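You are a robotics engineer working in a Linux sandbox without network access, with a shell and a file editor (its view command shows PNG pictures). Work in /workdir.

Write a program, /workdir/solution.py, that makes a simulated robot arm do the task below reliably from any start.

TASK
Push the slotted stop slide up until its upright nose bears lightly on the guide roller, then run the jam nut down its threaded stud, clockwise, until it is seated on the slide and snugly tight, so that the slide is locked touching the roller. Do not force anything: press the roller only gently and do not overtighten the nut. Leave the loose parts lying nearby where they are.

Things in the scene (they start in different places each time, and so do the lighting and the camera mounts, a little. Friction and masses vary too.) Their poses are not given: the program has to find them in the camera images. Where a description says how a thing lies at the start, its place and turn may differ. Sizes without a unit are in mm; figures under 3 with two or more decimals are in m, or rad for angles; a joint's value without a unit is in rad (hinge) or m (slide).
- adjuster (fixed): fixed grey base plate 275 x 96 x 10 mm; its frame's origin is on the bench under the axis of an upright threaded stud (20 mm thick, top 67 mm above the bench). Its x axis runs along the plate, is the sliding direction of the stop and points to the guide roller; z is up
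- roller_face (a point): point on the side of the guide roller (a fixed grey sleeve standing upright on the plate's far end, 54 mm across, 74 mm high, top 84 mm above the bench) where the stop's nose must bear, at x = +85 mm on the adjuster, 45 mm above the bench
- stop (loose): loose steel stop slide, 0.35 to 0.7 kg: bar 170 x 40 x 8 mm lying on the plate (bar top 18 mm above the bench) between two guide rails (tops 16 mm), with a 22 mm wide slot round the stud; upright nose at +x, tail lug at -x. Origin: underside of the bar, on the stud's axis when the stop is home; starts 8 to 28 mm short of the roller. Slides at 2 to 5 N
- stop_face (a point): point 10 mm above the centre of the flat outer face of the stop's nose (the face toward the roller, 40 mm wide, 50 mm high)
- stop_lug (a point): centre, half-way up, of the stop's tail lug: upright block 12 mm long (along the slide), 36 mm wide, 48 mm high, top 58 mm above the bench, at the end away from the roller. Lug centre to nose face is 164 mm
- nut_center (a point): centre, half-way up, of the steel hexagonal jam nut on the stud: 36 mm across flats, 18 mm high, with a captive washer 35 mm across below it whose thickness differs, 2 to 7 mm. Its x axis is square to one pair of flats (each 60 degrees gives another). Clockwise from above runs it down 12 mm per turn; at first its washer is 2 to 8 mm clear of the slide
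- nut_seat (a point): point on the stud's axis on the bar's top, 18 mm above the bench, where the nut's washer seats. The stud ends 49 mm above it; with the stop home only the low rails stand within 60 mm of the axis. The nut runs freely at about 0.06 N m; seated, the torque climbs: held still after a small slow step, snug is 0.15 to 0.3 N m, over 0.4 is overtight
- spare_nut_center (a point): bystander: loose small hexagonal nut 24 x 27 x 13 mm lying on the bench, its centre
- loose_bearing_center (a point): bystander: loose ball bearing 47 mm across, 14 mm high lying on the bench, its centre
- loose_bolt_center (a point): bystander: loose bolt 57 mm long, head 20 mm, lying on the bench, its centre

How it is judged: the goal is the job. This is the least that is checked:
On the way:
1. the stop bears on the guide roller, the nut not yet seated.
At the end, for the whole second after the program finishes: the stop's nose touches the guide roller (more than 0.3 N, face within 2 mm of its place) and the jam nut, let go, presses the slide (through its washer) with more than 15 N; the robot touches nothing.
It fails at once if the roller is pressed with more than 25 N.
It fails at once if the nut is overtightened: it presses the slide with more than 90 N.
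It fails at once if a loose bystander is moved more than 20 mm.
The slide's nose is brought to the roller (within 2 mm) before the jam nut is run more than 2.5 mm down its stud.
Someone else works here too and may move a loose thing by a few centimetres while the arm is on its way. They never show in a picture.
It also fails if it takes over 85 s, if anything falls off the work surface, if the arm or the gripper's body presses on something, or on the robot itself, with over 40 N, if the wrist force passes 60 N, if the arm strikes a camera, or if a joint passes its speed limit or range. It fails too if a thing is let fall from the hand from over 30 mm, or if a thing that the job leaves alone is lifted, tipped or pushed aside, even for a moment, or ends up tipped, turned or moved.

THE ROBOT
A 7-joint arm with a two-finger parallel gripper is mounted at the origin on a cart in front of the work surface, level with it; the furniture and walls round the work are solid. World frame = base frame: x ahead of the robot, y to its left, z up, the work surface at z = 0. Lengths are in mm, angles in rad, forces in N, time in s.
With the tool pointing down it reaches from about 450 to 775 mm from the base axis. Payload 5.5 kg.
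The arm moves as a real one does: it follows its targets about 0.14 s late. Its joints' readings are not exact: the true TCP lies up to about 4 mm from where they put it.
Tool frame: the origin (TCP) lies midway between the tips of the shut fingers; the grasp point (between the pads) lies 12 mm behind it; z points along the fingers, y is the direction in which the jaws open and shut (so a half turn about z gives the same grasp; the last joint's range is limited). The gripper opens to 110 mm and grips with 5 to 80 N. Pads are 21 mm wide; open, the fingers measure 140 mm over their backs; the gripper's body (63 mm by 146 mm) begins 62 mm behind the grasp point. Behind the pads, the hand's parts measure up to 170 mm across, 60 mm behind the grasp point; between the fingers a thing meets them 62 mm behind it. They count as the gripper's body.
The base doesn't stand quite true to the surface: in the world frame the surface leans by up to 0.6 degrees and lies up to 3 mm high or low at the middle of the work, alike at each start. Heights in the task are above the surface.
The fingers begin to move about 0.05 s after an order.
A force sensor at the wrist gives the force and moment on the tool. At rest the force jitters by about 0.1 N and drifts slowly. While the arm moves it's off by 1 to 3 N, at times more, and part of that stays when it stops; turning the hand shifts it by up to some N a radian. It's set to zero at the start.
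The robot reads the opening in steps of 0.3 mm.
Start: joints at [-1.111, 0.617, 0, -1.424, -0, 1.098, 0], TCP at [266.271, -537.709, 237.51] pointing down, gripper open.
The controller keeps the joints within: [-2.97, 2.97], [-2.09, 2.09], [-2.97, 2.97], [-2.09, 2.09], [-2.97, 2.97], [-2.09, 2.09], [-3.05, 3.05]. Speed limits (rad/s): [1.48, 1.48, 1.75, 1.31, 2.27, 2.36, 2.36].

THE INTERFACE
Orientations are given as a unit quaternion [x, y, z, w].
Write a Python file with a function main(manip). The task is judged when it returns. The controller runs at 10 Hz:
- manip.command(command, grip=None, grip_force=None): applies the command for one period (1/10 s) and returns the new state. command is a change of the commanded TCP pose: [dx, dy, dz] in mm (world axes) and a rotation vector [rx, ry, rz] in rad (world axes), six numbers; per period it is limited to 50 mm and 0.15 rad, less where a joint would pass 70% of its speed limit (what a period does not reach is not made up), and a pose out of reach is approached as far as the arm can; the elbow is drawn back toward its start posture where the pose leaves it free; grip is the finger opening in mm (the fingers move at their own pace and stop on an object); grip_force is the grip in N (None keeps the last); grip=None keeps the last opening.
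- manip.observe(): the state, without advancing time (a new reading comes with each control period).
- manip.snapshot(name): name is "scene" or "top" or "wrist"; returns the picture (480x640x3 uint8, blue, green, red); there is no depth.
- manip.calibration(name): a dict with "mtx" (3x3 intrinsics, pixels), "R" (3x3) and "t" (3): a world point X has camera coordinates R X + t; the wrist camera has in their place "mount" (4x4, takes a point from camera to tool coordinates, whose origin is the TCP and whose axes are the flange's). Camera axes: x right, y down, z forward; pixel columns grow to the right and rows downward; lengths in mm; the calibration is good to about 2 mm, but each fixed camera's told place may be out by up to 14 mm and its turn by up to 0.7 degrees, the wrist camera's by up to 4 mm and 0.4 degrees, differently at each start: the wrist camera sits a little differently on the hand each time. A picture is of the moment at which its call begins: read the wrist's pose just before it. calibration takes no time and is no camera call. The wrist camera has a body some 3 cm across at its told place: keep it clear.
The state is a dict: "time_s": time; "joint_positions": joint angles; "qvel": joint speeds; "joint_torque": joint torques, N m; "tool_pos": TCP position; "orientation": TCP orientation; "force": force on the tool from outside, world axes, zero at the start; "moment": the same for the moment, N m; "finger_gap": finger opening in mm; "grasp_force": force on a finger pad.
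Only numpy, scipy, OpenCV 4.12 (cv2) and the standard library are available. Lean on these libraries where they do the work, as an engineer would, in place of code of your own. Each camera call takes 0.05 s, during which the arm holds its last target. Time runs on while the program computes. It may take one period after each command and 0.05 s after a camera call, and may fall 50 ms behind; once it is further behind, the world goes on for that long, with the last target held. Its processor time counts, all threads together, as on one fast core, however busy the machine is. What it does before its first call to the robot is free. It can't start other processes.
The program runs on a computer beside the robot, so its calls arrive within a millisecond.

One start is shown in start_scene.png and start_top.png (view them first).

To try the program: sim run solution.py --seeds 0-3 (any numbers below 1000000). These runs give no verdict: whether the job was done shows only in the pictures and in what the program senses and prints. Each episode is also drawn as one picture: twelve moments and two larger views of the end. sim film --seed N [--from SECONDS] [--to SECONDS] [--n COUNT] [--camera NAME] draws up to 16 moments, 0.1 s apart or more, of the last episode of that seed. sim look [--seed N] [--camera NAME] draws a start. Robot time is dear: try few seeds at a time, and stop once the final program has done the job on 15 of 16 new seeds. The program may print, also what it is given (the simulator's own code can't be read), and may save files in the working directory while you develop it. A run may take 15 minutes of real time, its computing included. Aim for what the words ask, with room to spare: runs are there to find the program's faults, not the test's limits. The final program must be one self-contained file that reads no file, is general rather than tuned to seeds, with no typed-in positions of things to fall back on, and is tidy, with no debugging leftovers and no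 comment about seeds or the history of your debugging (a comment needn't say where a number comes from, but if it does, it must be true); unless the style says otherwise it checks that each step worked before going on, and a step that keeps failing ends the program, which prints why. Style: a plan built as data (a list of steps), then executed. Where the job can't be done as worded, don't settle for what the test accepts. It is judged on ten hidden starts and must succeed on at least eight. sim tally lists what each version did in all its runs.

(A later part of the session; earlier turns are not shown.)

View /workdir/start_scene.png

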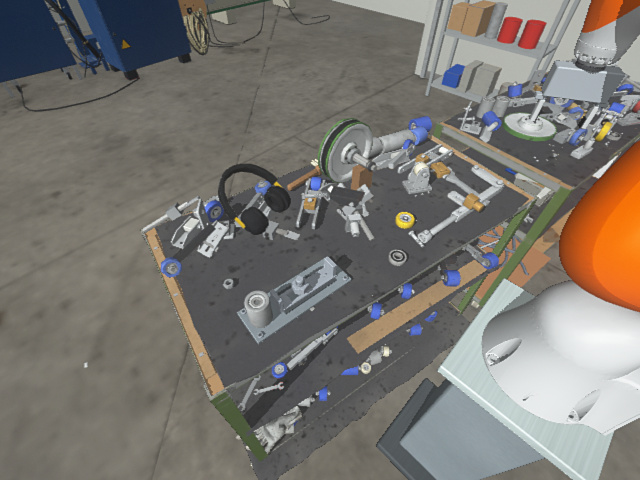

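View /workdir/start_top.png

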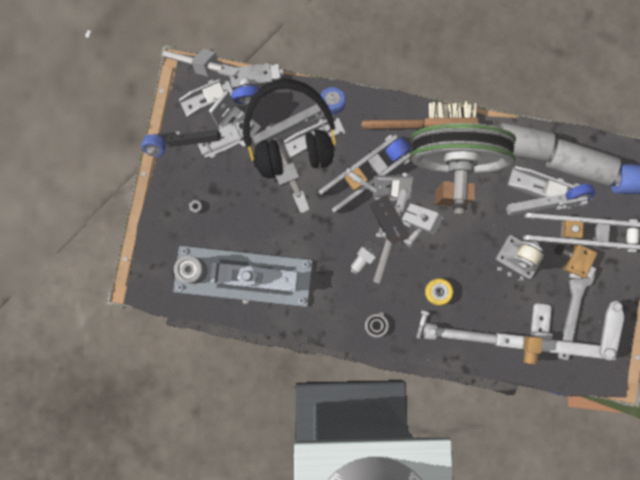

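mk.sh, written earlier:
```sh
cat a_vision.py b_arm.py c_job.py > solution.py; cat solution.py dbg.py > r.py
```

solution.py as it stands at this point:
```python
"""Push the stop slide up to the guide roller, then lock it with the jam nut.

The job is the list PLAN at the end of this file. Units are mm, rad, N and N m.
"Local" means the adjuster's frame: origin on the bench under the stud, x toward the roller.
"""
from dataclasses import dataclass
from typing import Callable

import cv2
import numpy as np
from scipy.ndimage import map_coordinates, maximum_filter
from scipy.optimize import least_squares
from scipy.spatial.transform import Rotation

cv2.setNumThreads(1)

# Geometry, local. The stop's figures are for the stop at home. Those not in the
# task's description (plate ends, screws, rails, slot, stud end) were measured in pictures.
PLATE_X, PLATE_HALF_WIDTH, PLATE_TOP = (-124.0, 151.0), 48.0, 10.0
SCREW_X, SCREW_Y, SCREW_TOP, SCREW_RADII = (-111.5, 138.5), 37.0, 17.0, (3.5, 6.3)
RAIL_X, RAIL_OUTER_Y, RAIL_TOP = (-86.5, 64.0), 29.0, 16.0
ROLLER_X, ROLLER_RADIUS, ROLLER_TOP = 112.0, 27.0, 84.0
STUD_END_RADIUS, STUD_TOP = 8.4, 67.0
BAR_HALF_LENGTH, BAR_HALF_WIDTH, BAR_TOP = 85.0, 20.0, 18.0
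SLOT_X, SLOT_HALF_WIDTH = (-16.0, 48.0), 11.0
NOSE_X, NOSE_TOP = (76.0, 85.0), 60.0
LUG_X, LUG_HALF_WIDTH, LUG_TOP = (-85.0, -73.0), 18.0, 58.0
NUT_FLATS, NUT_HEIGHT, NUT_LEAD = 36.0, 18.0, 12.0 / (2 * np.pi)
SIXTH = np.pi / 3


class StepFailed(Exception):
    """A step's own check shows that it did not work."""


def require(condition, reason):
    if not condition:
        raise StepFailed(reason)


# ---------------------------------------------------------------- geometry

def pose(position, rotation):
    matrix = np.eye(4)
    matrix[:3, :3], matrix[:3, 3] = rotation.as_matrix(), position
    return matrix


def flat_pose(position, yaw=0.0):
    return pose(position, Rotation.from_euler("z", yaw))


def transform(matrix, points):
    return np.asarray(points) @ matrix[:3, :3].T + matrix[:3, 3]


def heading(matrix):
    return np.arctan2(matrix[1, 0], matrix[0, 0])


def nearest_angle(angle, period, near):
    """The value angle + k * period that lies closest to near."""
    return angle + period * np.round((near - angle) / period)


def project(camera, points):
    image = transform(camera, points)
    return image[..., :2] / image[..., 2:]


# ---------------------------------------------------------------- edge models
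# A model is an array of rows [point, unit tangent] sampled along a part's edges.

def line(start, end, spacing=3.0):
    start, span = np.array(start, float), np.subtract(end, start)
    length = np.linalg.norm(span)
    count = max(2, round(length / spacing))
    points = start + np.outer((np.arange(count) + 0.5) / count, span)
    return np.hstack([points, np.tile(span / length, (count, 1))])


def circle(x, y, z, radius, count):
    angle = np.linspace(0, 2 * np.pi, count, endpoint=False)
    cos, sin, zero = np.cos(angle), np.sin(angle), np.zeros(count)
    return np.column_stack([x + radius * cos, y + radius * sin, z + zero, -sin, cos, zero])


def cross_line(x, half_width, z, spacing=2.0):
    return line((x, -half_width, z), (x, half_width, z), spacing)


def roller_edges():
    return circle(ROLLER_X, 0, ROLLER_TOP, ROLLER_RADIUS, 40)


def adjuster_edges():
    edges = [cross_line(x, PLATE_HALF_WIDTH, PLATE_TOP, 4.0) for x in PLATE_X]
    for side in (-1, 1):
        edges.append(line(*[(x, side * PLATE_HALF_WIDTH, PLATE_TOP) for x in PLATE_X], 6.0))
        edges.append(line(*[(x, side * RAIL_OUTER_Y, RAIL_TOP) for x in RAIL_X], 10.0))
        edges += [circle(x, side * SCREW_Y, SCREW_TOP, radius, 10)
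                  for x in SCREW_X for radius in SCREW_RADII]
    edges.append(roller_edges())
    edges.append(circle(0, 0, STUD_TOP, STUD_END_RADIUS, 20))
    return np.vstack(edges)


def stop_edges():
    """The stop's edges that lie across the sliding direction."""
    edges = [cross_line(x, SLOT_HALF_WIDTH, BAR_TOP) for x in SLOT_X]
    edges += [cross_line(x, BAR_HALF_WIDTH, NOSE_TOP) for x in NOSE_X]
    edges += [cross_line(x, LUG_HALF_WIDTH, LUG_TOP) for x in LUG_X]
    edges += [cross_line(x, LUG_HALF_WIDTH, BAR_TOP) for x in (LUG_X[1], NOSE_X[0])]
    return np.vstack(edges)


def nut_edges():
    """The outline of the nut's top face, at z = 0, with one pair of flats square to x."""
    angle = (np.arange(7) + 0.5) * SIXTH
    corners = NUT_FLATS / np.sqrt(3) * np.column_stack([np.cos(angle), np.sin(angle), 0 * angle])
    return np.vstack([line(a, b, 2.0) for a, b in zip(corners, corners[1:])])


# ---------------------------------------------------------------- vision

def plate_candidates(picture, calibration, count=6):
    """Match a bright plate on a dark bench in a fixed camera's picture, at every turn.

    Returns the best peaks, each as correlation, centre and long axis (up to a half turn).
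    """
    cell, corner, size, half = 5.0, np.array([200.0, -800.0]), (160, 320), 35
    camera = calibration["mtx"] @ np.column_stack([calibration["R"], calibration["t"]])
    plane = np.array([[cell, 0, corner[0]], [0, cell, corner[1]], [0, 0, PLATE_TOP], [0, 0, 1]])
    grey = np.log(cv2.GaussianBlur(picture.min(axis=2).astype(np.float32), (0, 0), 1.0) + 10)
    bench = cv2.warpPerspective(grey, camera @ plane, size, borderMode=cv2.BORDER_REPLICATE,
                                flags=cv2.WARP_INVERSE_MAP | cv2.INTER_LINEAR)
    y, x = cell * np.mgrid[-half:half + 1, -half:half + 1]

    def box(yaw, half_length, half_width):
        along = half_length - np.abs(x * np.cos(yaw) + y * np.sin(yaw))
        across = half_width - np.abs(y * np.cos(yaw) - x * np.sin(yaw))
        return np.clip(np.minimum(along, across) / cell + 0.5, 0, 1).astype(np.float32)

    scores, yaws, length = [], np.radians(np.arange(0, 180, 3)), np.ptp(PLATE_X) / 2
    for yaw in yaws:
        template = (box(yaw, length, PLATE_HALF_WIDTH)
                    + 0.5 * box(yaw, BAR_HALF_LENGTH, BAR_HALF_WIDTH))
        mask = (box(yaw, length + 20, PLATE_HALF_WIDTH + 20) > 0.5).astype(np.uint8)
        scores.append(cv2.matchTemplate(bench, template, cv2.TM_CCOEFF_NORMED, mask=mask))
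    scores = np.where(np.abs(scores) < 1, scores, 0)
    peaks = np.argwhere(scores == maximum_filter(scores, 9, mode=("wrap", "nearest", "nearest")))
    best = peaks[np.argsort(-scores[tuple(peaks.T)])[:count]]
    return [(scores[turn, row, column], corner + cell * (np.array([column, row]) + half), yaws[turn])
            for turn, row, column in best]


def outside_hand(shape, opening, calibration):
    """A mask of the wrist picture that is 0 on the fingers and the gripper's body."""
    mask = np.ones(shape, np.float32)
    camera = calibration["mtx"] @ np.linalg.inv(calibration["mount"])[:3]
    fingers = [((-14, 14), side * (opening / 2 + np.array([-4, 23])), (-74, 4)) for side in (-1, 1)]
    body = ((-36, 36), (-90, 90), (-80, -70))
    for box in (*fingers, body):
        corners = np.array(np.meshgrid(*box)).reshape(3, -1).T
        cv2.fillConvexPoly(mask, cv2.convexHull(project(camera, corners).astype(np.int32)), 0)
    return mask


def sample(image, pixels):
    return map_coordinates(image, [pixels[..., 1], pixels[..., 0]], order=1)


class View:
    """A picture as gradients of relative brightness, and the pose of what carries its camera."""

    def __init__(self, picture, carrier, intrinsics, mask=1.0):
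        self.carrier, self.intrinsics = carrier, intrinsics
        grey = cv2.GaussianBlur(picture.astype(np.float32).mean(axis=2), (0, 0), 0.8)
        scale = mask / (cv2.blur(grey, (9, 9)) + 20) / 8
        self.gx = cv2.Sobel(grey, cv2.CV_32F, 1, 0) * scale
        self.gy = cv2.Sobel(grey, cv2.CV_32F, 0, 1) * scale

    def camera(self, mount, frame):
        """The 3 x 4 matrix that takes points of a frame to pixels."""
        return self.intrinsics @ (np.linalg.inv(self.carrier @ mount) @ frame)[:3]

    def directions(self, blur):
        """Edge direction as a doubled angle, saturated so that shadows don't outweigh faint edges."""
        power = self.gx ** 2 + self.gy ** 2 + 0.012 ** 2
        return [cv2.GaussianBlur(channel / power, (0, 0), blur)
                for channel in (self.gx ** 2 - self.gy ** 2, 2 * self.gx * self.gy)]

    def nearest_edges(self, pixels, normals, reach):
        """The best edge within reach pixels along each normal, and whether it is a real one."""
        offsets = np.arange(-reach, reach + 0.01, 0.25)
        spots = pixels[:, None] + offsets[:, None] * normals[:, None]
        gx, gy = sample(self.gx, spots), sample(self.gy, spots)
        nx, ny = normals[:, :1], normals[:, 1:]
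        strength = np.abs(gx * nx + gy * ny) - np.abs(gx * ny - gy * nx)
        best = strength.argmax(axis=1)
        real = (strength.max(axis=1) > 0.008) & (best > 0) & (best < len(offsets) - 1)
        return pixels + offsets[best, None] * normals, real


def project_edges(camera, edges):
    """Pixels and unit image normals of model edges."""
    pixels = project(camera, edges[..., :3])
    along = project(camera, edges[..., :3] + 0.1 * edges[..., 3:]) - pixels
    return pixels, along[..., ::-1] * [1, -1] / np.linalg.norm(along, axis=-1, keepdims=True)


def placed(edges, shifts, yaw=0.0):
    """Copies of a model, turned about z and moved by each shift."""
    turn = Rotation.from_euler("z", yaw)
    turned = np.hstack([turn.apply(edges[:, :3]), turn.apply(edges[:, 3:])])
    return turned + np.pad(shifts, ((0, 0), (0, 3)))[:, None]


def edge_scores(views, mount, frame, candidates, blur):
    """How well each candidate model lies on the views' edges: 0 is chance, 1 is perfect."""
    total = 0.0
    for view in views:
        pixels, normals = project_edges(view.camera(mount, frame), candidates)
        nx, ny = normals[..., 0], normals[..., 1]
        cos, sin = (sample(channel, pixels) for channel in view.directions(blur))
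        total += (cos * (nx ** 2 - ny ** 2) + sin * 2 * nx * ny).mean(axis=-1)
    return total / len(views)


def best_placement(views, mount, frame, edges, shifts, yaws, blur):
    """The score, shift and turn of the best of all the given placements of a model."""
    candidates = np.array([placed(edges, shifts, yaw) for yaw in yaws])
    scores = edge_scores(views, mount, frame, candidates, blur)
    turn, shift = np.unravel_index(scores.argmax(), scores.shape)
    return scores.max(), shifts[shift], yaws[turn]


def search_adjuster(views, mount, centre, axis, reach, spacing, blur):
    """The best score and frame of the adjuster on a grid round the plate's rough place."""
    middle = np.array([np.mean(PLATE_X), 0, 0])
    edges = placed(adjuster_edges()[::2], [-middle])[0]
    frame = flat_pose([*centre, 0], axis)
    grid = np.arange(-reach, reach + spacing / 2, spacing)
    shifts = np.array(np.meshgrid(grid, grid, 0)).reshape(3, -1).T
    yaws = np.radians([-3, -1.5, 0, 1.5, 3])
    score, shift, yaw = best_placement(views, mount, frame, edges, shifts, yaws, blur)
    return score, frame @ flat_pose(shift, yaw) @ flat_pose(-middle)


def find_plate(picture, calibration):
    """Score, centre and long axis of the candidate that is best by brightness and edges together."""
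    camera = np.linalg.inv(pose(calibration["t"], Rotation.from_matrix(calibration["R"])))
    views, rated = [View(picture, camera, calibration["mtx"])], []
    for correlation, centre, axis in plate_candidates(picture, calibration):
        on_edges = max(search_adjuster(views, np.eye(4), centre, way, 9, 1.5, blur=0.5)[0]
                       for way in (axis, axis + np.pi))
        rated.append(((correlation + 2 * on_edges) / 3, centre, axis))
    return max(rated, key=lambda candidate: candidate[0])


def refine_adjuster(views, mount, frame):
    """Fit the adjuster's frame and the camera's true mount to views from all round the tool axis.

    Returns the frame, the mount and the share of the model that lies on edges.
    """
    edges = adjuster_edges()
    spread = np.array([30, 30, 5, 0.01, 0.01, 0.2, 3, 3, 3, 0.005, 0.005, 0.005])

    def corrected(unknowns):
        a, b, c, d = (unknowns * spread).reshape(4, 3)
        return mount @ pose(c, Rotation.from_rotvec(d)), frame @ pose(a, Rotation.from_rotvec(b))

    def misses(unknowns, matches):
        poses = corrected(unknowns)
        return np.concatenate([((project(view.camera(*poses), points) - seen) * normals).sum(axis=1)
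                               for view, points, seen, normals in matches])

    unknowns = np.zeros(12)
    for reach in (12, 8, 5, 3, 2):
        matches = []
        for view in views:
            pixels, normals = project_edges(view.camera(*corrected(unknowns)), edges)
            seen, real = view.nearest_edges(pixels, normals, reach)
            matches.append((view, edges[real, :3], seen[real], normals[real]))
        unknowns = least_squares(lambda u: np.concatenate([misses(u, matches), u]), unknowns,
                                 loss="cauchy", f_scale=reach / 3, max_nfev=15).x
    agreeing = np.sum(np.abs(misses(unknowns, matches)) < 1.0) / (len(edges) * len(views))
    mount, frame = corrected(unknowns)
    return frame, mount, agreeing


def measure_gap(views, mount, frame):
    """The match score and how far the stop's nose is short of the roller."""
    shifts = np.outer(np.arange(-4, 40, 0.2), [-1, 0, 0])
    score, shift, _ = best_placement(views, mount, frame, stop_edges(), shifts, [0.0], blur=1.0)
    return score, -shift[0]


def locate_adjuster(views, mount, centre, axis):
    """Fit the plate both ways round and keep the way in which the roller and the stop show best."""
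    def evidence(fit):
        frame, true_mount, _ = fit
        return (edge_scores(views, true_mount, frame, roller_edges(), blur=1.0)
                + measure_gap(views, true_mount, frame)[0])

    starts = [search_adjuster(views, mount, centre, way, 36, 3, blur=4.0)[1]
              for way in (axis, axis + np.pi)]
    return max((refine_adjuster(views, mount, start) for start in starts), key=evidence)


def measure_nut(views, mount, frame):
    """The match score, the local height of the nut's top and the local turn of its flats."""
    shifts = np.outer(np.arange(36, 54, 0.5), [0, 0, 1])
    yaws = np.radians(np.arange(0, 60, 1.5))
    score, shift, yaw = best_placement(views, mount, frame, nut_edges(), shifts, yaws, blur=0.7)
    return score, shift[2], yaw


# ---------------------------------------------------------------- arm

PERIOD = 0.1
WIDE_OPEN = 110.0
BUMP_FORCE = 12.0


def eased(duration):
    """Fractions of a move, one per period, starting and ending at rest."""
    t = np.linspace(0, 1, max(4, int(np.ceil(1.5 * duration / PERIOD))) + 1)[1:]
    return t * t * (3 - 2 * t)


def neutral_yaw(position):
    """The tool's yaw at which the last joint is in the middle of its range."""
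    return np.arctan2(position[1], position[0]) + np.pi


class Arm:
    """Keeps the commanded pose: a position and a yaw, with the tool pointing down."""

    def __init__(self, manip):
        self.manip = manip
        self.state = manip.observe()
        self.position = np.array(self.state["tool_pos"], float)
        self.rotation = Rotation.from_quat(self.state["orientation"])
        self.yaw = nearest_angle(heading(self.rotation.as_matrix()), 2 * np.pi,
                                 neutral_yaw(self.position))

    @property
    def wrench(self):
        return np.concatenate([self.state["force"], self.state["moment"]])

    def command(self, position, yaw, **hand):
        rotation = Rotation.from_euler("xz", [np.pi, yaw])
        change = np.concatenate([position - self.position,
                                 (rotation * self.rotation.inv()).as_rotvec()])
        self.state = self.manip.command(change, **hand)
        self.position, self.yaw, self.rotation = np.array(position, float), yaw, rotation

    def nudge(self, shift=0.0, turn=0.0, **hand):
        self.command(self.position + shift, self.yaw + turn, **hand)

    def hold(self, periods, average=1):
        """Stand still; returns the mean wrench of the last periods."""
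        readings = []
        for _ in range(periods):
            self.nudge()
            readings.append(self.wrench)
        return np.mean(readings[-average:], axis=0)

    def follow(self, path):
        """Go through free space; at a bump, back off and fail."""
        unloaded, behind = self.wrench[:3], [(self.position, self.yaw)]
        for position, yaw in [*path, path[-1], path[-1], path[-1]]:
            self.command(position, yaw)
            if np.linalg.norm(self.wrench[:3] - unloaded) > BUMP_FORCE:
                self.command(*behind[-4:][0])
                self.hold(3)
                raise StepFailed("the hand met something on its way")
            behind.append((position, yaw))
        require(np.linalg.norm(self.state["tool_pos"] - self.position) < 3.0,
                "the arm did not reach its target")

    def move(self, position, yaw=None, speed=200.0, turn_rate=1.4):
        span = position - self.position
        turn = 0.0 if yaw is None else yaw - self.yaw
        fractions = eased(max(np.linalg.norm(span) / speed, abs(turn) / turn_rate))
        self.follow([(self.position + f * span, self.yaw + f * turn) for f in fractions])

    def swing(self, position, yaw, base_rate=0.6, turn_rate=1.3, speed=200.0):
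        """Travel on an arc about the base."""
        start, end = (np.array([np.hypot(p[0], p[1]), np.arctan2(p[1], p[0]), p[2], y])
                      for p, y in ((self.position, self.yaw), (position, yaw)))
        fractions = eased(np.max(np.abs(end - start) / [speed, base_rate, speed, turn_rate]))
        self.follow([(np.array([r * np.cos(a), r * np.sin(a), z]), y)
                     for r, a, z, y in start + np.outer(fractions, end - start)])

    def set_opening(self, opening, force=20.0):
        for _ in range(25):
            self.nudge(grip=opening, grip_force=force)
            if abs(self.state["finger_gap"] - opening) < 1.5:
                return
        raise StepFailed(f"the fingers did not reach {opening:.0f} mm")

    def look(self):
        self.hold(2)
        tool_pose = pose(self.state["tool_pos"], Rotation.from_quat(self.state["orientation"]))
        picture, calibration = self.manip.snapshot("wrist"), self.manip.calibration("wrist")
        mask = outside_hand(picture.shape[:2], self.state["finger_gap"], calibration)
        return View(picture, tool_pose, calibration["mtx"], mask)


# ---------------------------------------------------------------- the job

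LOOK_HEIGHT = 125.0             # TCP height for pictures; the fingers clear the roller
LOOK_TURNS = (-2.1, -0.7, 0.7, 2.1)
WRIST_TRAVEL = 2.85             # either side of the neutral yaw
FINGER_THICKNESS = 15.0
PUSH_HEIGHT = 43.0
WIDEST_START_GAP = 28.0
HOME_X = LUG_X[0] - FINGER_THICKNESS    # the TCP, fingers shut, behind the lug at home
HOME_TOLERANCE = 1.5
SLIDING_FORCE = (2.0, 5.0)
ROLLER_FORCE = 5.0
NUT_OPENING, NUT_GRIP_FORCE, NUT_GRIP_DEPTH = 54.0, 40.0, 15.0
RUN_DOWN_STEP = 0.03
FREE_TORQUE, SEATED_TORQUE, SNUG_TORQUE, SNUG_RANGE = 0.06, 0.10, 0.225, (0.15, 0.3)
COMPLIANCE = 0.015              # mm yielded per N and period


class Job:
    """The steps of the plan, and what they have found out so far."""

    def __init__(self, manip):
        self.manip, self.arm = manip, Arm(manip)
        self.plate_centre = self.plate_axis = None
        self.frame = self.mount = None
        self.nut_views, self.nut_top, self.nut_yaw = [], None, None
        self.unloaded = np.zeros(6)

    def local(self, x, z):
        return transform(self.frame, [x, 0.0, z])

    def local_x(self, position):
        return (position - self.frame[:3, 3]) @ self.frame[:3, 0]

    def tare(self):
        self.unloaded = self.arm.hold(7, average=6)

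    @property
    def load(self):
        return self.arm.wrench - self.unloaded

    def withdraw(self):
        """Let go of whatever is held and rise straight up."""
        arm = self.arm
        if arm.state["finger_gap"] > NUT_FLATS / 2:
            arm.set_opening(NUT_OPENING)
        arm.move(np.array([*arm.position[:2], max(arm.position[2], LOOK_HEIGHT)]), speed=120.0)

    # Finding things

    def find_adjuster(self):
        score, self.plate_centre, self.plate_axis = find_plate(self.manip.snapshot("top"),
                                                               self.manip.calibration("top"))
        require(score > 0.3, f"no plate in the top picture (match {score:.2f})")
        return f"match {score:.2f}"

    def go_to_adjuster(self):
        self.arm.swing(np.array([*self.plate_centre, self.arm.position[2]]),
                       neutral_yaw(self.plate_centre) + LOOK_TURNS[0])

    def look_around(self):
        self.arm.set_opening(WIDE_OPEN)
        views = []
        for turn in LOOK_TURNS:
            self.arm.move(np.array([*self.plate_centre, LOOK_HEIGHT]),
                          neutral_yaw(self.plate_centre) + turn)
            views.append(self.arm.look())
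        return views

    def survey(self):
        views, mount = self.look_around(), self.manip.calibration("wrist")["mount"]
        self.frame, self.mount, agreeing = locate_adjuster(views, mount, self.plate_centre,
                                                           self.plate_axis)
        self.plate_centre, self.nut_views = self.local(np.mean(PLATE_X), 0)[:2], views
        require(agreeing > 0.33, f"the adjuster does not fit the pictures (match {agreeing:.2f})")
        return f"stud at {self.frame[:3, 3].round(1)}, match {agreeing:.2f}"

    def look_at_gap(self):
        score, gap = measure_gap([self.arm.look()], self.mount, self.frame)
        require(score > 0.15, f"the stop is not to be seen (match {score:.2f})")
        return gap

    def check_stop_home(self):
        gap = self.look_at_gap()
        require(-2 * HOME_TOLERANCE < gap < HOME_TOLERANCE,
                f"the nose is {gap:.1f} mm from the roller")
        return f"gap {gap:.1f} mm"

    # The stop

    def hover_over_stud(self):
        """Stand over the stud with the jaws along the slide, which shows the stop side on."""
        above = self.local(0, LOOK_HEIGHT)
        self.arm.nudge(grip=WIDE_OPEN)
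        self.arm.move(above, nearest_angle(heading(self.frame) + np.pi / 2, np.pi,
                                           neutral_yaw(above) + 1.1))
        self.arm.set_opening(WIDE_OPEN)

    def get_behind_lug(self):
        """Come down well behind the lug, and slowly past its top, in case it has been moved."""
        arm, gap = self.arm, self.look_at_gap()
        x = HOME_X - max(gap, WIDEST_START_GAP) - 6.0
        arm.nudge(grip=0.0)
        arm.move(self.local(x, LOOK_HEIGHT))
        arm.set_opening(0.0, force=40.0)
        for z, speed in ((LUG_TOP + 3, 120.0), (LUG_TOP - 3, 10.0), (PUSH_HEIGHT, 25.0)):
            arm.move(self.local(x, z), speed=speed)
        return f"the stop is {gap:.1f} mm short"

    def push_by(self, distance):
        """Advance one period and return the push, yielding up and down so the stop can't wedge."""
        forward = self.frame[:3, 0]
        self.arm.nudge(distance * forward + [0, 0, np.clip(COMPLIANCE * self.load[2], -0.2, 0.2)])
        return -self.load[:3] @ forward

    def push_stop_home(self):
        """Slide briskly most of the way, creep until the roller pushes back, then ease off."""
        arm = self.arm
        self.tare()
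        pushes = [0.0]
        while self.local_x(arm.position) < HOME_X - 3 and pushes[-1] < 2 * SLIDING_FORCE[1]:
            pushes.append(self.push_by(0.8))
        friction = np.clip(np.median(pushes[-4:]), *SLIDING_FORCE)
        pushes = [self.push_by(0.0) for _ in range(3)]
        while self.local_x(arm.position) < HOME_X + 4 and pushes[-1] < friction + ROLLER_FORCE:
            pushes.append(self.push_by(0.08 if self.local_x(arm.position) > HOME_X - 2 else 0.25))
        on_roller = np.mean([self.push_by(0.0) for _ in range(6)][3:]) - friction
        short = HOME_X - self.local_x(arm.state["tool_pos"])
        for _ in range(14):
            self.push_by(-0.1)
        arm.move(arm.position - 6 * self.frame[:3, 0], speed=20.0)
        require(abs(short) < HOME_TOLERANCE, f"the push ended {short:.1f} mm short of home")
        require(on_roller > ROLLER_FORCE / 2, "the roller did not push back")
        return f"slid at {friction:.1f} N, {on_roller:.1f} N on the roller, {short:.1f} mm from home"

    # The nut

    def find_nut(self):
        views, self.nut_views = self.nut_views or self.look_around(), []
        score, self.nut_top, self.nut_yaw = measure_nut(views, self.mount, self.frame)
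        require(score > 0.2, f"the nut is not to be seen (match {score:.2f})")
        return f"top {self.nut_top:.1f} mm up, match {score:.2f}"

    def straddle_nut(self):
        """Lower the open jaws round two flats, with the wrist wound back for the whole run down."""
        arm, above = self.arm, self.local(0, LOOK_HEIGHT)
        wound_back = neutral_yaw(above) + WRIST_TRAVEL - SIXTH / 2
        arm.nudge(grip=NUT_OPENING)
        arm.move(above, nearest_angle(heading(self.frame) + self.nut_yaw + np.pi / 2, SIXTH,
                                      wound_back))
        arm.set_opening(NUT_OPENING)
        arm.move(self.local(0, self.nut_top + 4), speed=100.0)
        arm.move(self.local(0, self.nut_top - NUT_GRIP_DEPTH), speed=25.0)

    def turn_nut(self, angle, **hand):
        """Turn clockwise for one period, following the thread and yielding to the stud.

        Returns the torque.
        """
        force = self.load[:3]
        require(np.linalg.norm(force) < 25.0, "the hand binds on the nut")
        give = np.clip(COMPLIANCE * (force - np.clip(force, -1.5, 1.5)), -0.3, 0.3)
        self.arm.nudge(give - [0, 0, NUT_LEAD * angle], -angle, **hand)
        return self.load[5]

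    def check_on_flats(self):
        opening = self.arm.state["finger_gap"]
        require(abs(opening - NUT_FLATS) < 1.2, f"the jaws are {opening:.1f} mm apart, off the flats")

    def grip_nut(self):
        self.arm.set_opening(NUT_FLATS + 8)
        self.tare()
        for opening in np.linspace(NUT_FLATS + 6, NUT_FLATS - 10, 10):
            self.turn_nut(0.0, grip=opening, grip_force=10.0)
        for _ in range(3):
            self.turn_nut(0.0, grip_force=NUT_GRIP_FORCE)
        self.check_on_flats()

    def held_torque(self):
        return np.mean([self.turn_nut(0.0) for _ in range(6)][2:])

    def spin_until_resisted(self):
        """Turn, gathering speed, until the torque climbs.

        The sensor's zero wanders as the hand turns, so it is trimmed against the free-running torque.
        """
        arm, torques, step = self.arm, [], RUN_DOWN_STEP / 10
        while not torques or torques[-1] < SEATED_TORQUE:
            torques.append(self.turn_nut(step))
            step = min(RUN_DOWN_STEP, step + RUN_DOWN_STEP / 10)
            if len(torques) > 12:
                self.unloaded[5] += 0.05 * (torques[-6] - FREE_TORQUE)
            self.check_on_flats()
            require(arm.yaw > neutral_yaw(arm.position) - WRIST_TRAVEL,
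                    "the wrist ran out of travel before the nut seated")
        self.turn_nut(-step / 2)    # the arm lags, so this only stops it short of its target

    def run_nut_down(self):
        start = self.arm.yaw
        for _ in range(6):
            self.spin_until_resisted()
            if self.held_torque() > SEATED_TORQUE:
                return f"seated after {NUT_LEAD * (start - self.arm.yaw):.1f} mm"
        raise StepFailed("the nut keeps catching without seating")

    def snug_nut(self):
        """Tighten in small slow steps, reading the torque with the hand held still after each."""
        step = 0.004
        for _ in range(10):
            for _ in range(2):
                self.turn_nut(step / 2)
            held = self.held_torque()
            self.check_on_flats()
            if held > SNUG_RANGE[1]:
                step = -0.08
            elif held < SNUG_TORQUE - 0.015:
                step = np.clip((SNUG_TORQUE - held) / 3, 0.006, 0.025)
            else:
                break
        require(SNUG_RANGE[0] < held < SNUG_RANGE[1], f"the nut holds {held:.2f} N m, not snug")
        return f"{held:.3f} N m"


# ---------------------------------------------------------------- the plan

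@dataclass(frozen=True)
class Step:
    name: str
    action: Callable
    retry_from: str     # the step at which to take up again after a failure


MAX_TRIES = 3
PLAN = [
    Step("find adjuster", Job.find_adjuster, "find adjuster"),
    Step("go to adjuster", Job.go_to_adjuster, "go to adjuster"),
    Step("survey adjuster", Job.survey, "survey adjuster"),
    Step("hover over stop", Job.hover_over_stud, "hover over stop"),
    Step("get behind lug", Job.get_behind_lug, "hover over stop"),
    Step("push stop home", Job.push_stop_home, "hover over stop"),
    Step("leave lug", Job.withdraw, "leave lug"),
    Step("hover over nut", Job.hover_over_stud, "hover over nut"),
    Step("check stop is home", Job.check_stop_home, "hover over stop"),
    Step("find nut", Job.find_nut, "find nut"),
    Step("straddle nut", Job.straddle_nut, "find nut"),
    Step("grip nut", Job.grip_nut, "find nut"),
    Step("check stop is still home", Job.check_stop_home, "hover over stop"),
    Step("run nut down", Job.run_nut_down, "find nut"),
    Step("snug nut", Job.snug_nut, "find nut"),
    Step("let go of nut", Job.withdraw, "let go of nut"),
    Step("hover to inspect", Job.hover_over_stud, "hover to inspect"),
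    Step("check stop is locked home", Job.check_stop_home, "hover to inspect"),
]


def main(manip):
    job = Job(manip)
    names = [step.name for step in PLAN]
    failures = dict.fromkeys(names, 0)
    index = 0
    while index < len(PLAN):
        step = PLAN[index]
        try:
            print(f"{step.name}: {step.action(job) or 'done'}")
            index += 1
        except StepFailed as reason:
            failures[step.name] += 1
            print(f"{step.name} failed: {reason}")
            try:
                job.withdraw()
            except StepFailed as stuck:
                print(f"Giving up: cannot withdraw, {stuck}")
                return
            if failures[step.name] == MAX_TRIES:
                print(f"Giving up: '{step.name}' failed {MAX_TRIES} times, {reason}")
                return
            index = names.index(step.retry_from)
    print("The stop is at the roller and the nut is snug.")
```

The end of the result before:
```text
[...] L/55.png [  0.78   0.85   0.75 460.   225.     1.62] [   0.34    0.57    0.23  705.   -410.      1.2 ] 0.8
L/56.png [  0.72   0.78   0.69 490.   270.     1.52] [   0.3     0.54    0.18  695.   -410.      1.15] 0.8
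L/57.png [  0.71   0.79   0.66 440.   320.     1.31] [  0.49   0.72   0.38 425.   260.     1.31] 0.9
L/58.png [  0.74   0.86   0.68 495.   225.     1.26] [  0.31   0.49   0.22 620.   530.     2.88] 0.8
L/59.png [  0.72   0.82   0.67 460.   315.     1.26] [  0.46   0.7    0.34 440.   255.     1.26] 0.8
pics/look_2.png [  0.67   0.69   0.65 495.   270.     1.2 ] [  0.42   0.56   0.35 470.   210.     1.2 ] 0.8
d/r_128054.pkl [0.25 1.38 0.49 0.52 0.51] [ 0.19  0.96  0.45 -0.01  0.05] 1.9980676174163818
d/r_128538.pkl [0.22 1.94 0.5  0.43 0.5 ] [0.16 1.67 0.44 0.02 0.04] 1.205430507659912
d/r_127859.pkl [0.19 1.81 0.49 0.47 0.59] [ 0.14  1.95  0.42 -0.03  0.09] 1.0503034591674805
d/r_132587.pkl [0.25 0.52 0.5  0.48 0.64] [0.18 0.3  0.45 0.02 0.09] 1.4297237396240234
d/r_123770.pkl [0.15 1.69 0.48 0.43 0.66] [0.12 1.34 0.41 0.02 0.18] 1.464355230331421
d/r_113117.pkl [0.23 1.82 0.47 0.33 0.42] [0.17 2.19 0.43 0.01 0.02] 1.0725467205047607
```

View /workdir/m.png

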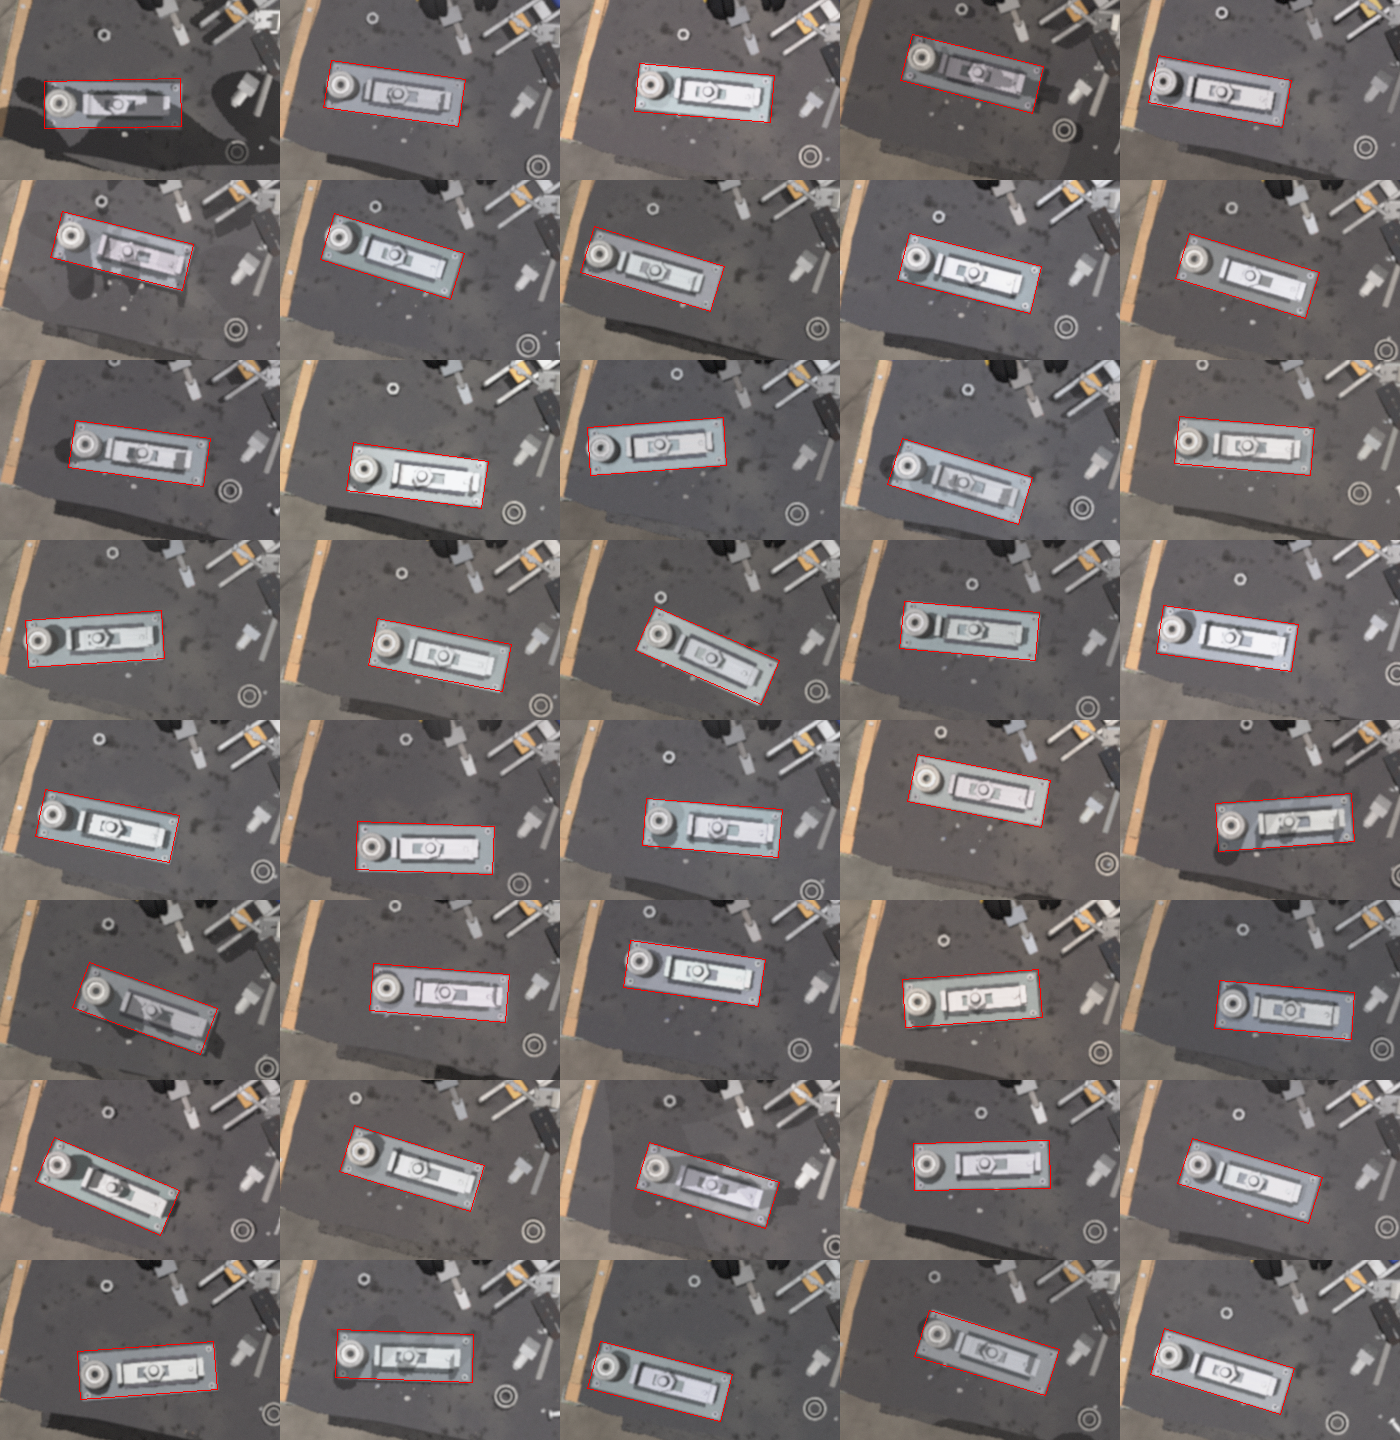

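```bash
cd /workdir; sed -i 's/score > 0.3,/score > 0.45,/' c_job.py; sh mk.sh; sim run solution.py --seeds 20-25 | grep -v ': done'
```

```text
seed 20: stopped at 85.00 s: out of time (85.0 s, 2.03 s of it while the program computed)
  peaks (forces smoothed over 0.04 s; joint_speed as a share of its limit): {'wrist_N': 10.55, 'joint_speed': 0.53}
  printed:
    find adjuster: match 0.67
    survey adjuster: stud at [500.2 259.6  -1.1], match 0.51
    get behind lug: the stop is 16.4 mm short
    push stop home: slid at 4.1 N, 6.3 N on the roller, -0.4 mm from home
    check stop is home: gap -0.2 mm
    find nut: top 46.0 mm up, match 0.62
    check stop is still home: gap -1.0 mm
    run nut down failed: the nut keeps catching without seating
    find nut: top 39.5 mm up, match 0.43
    check stop is still home: gap -0.8 mm
    run nut down failed: the nut keeps catching without seating
seed 21: stopped at 85.00 s: out of time (85.0 s, 2.02 s of it while the program computed)
  peaks (forces smoothed over 0.04 s; joint_speed as a share of its limit): {'wrist_N': 9.96, 'joint_speed': 0.54}
  printed:
    find adjuster: match 0.74
    survey adjuster: stud at [534.  259.7  -1.5], match 0.49
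    get behind lug: the stop is 19.6 mm short
    push stop home: slid at 3.8 N, 6.3 N on the roller, -0.1 mm from home
    check stop is home: gap -0.2 mm
    find nut: top 45.5 mm up, match 0.65
    check stop is still home: gap -0.8 mm
    run nut down failed: the nut keeps catching without seating
    find nut: top 41.0 mm up, match 0.53
    check stop is still home: gap 0.0 mm
    run nut down failed: the nut keeps catching without seating
seed 22: ran (59.65 s, 1.8 s of it while the program computed)
  peaks (forces smoothed over 0.04 s; joint_speed as a share of its limit): {'wrist_N': 8.56, 'joint_speed': 0.53}
  printed:
    find adjuster: match 0.76
    survey adjuster: stud at [540.5 217.8  -3. ], match 0.53
    get behind lug: the stop is 18.8 mm short
    push stop home: slid at 2.4 N, 6.1 N on the roller, -0.1 mm from home
    check stop is home: gap -0.2 mm
    find nut: top 45.5 mm up, match 0.72
    check stop is still home: gap -0.4 mm
    run nut down: seated after 5.2 mm
    snug nut: 0.213 N m
    check stop is locked home: gap 0.0 mm
    The stop is at the roller and the nut is snug.
seed 23: stopped at 85.00 s: out of time (85.0 s, 2.62 s of it while the program computed)
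  peaks (forces smoothed over 0.04 s; joint_speed as a share of its limit): {'wrist_N': 9.81, 'joint_speed': 0.54}
  printed:
    find adjuster: match 0.72
    survey adjuster: stud at [5.508e+02 2.158e+02 4.000e-01], match 0.48
    get behind lug: the stop is 8.4 mm short
    push stop home: slid at 4.3 N, 5.6 N on the roller, 0.3 mm from home
    check stop is home: gap 0.2 mm
    find nut: top 46.0 mm up, match 0.72
    check stop is still home: gap -0.4 mm
    run nut down failed: the nut keeps catching without seating
    find nut: top 40.5 mm up, match 0.65
    check stop is still home: gap -0.4 mm
    run nut down failed: the nut keeps catching without seating
seed 24: ran (77.14 s, 1.84 s of it while the program computed)
  peaks (forces smoothed over 0.04 s; joint_speed as a share of its limit): {'wrist_N': 10.1, 'joint_speed': 0.53}
  printed:
    find adjuster: match 0.71
    survey adjuster: stud at [512.3 314.6  -3.3], match 0.54
    get behind lug: the stop is 16.8 mm short
    push stop home: slid at 3.7 N, 6.2 N on the roller, -0.0 mm from home
    check stop is home: gap -0.2 mm
    find nut: top 46.5 mm up, match 0.64
    check stop is still home: gap -0.8 mm
    run nut down failed: the nut keeps catching without seating
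    find nut: top 43.0 mm up, match 0.61
    check stop is still home: gap -1.6 mm
    run nut down: seated after 0.0 mm
    snug nut: 0.216 N m
    check stop is locked home: gap -0.2 mm
    The stop is at the roller and the nut is snug.
seed 25: stopped at 85.00 s: out of time (85.0 s, 1.88 s of it while the program computed)
  peaks (forces smoothed over 0.04 s; joint_speed as a share of its limit): {'wrist_N': 9.95, 'joint_speed': 0.54}
  printed:
    find adjuster: match 0.69
    survey adjuster: stud at [554.4 242.4  -1.2], match 0.53
    get behind lug: the stop is 28.2 mm short
    push stop home: slid at 4.0 N, 6.0 N on the roller, 0.0 mm from home
    check stop is home: gap -0.2 mm
    find nut: top 46.5 mm up, match 0.67
    check stop is still home: gap -0.2 mm
    run nut down failed: the nut keeps catching without seating
    find nut: top 40.0 mm up, match 0.59
    check stop is still home: gap -0.2 mm
    run nut down failed: the nut keeps catching without seating
seed 20 drawn, picture: /workdir/pics/film_18_20.png
seed 21 drawn, picture: /workdir/pics/film_18_21.png
seed 22 drawn, picture: /workdir/pics/film_18_22.png
seed 23 drawn, picture: /workdir/pics/film_18_23.png
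seed 24 drawn, picture: /workdir/pics/film_18_24.png
seed 25 drawn, picture: /workdir/pics/film_18_25.png
6 run
```

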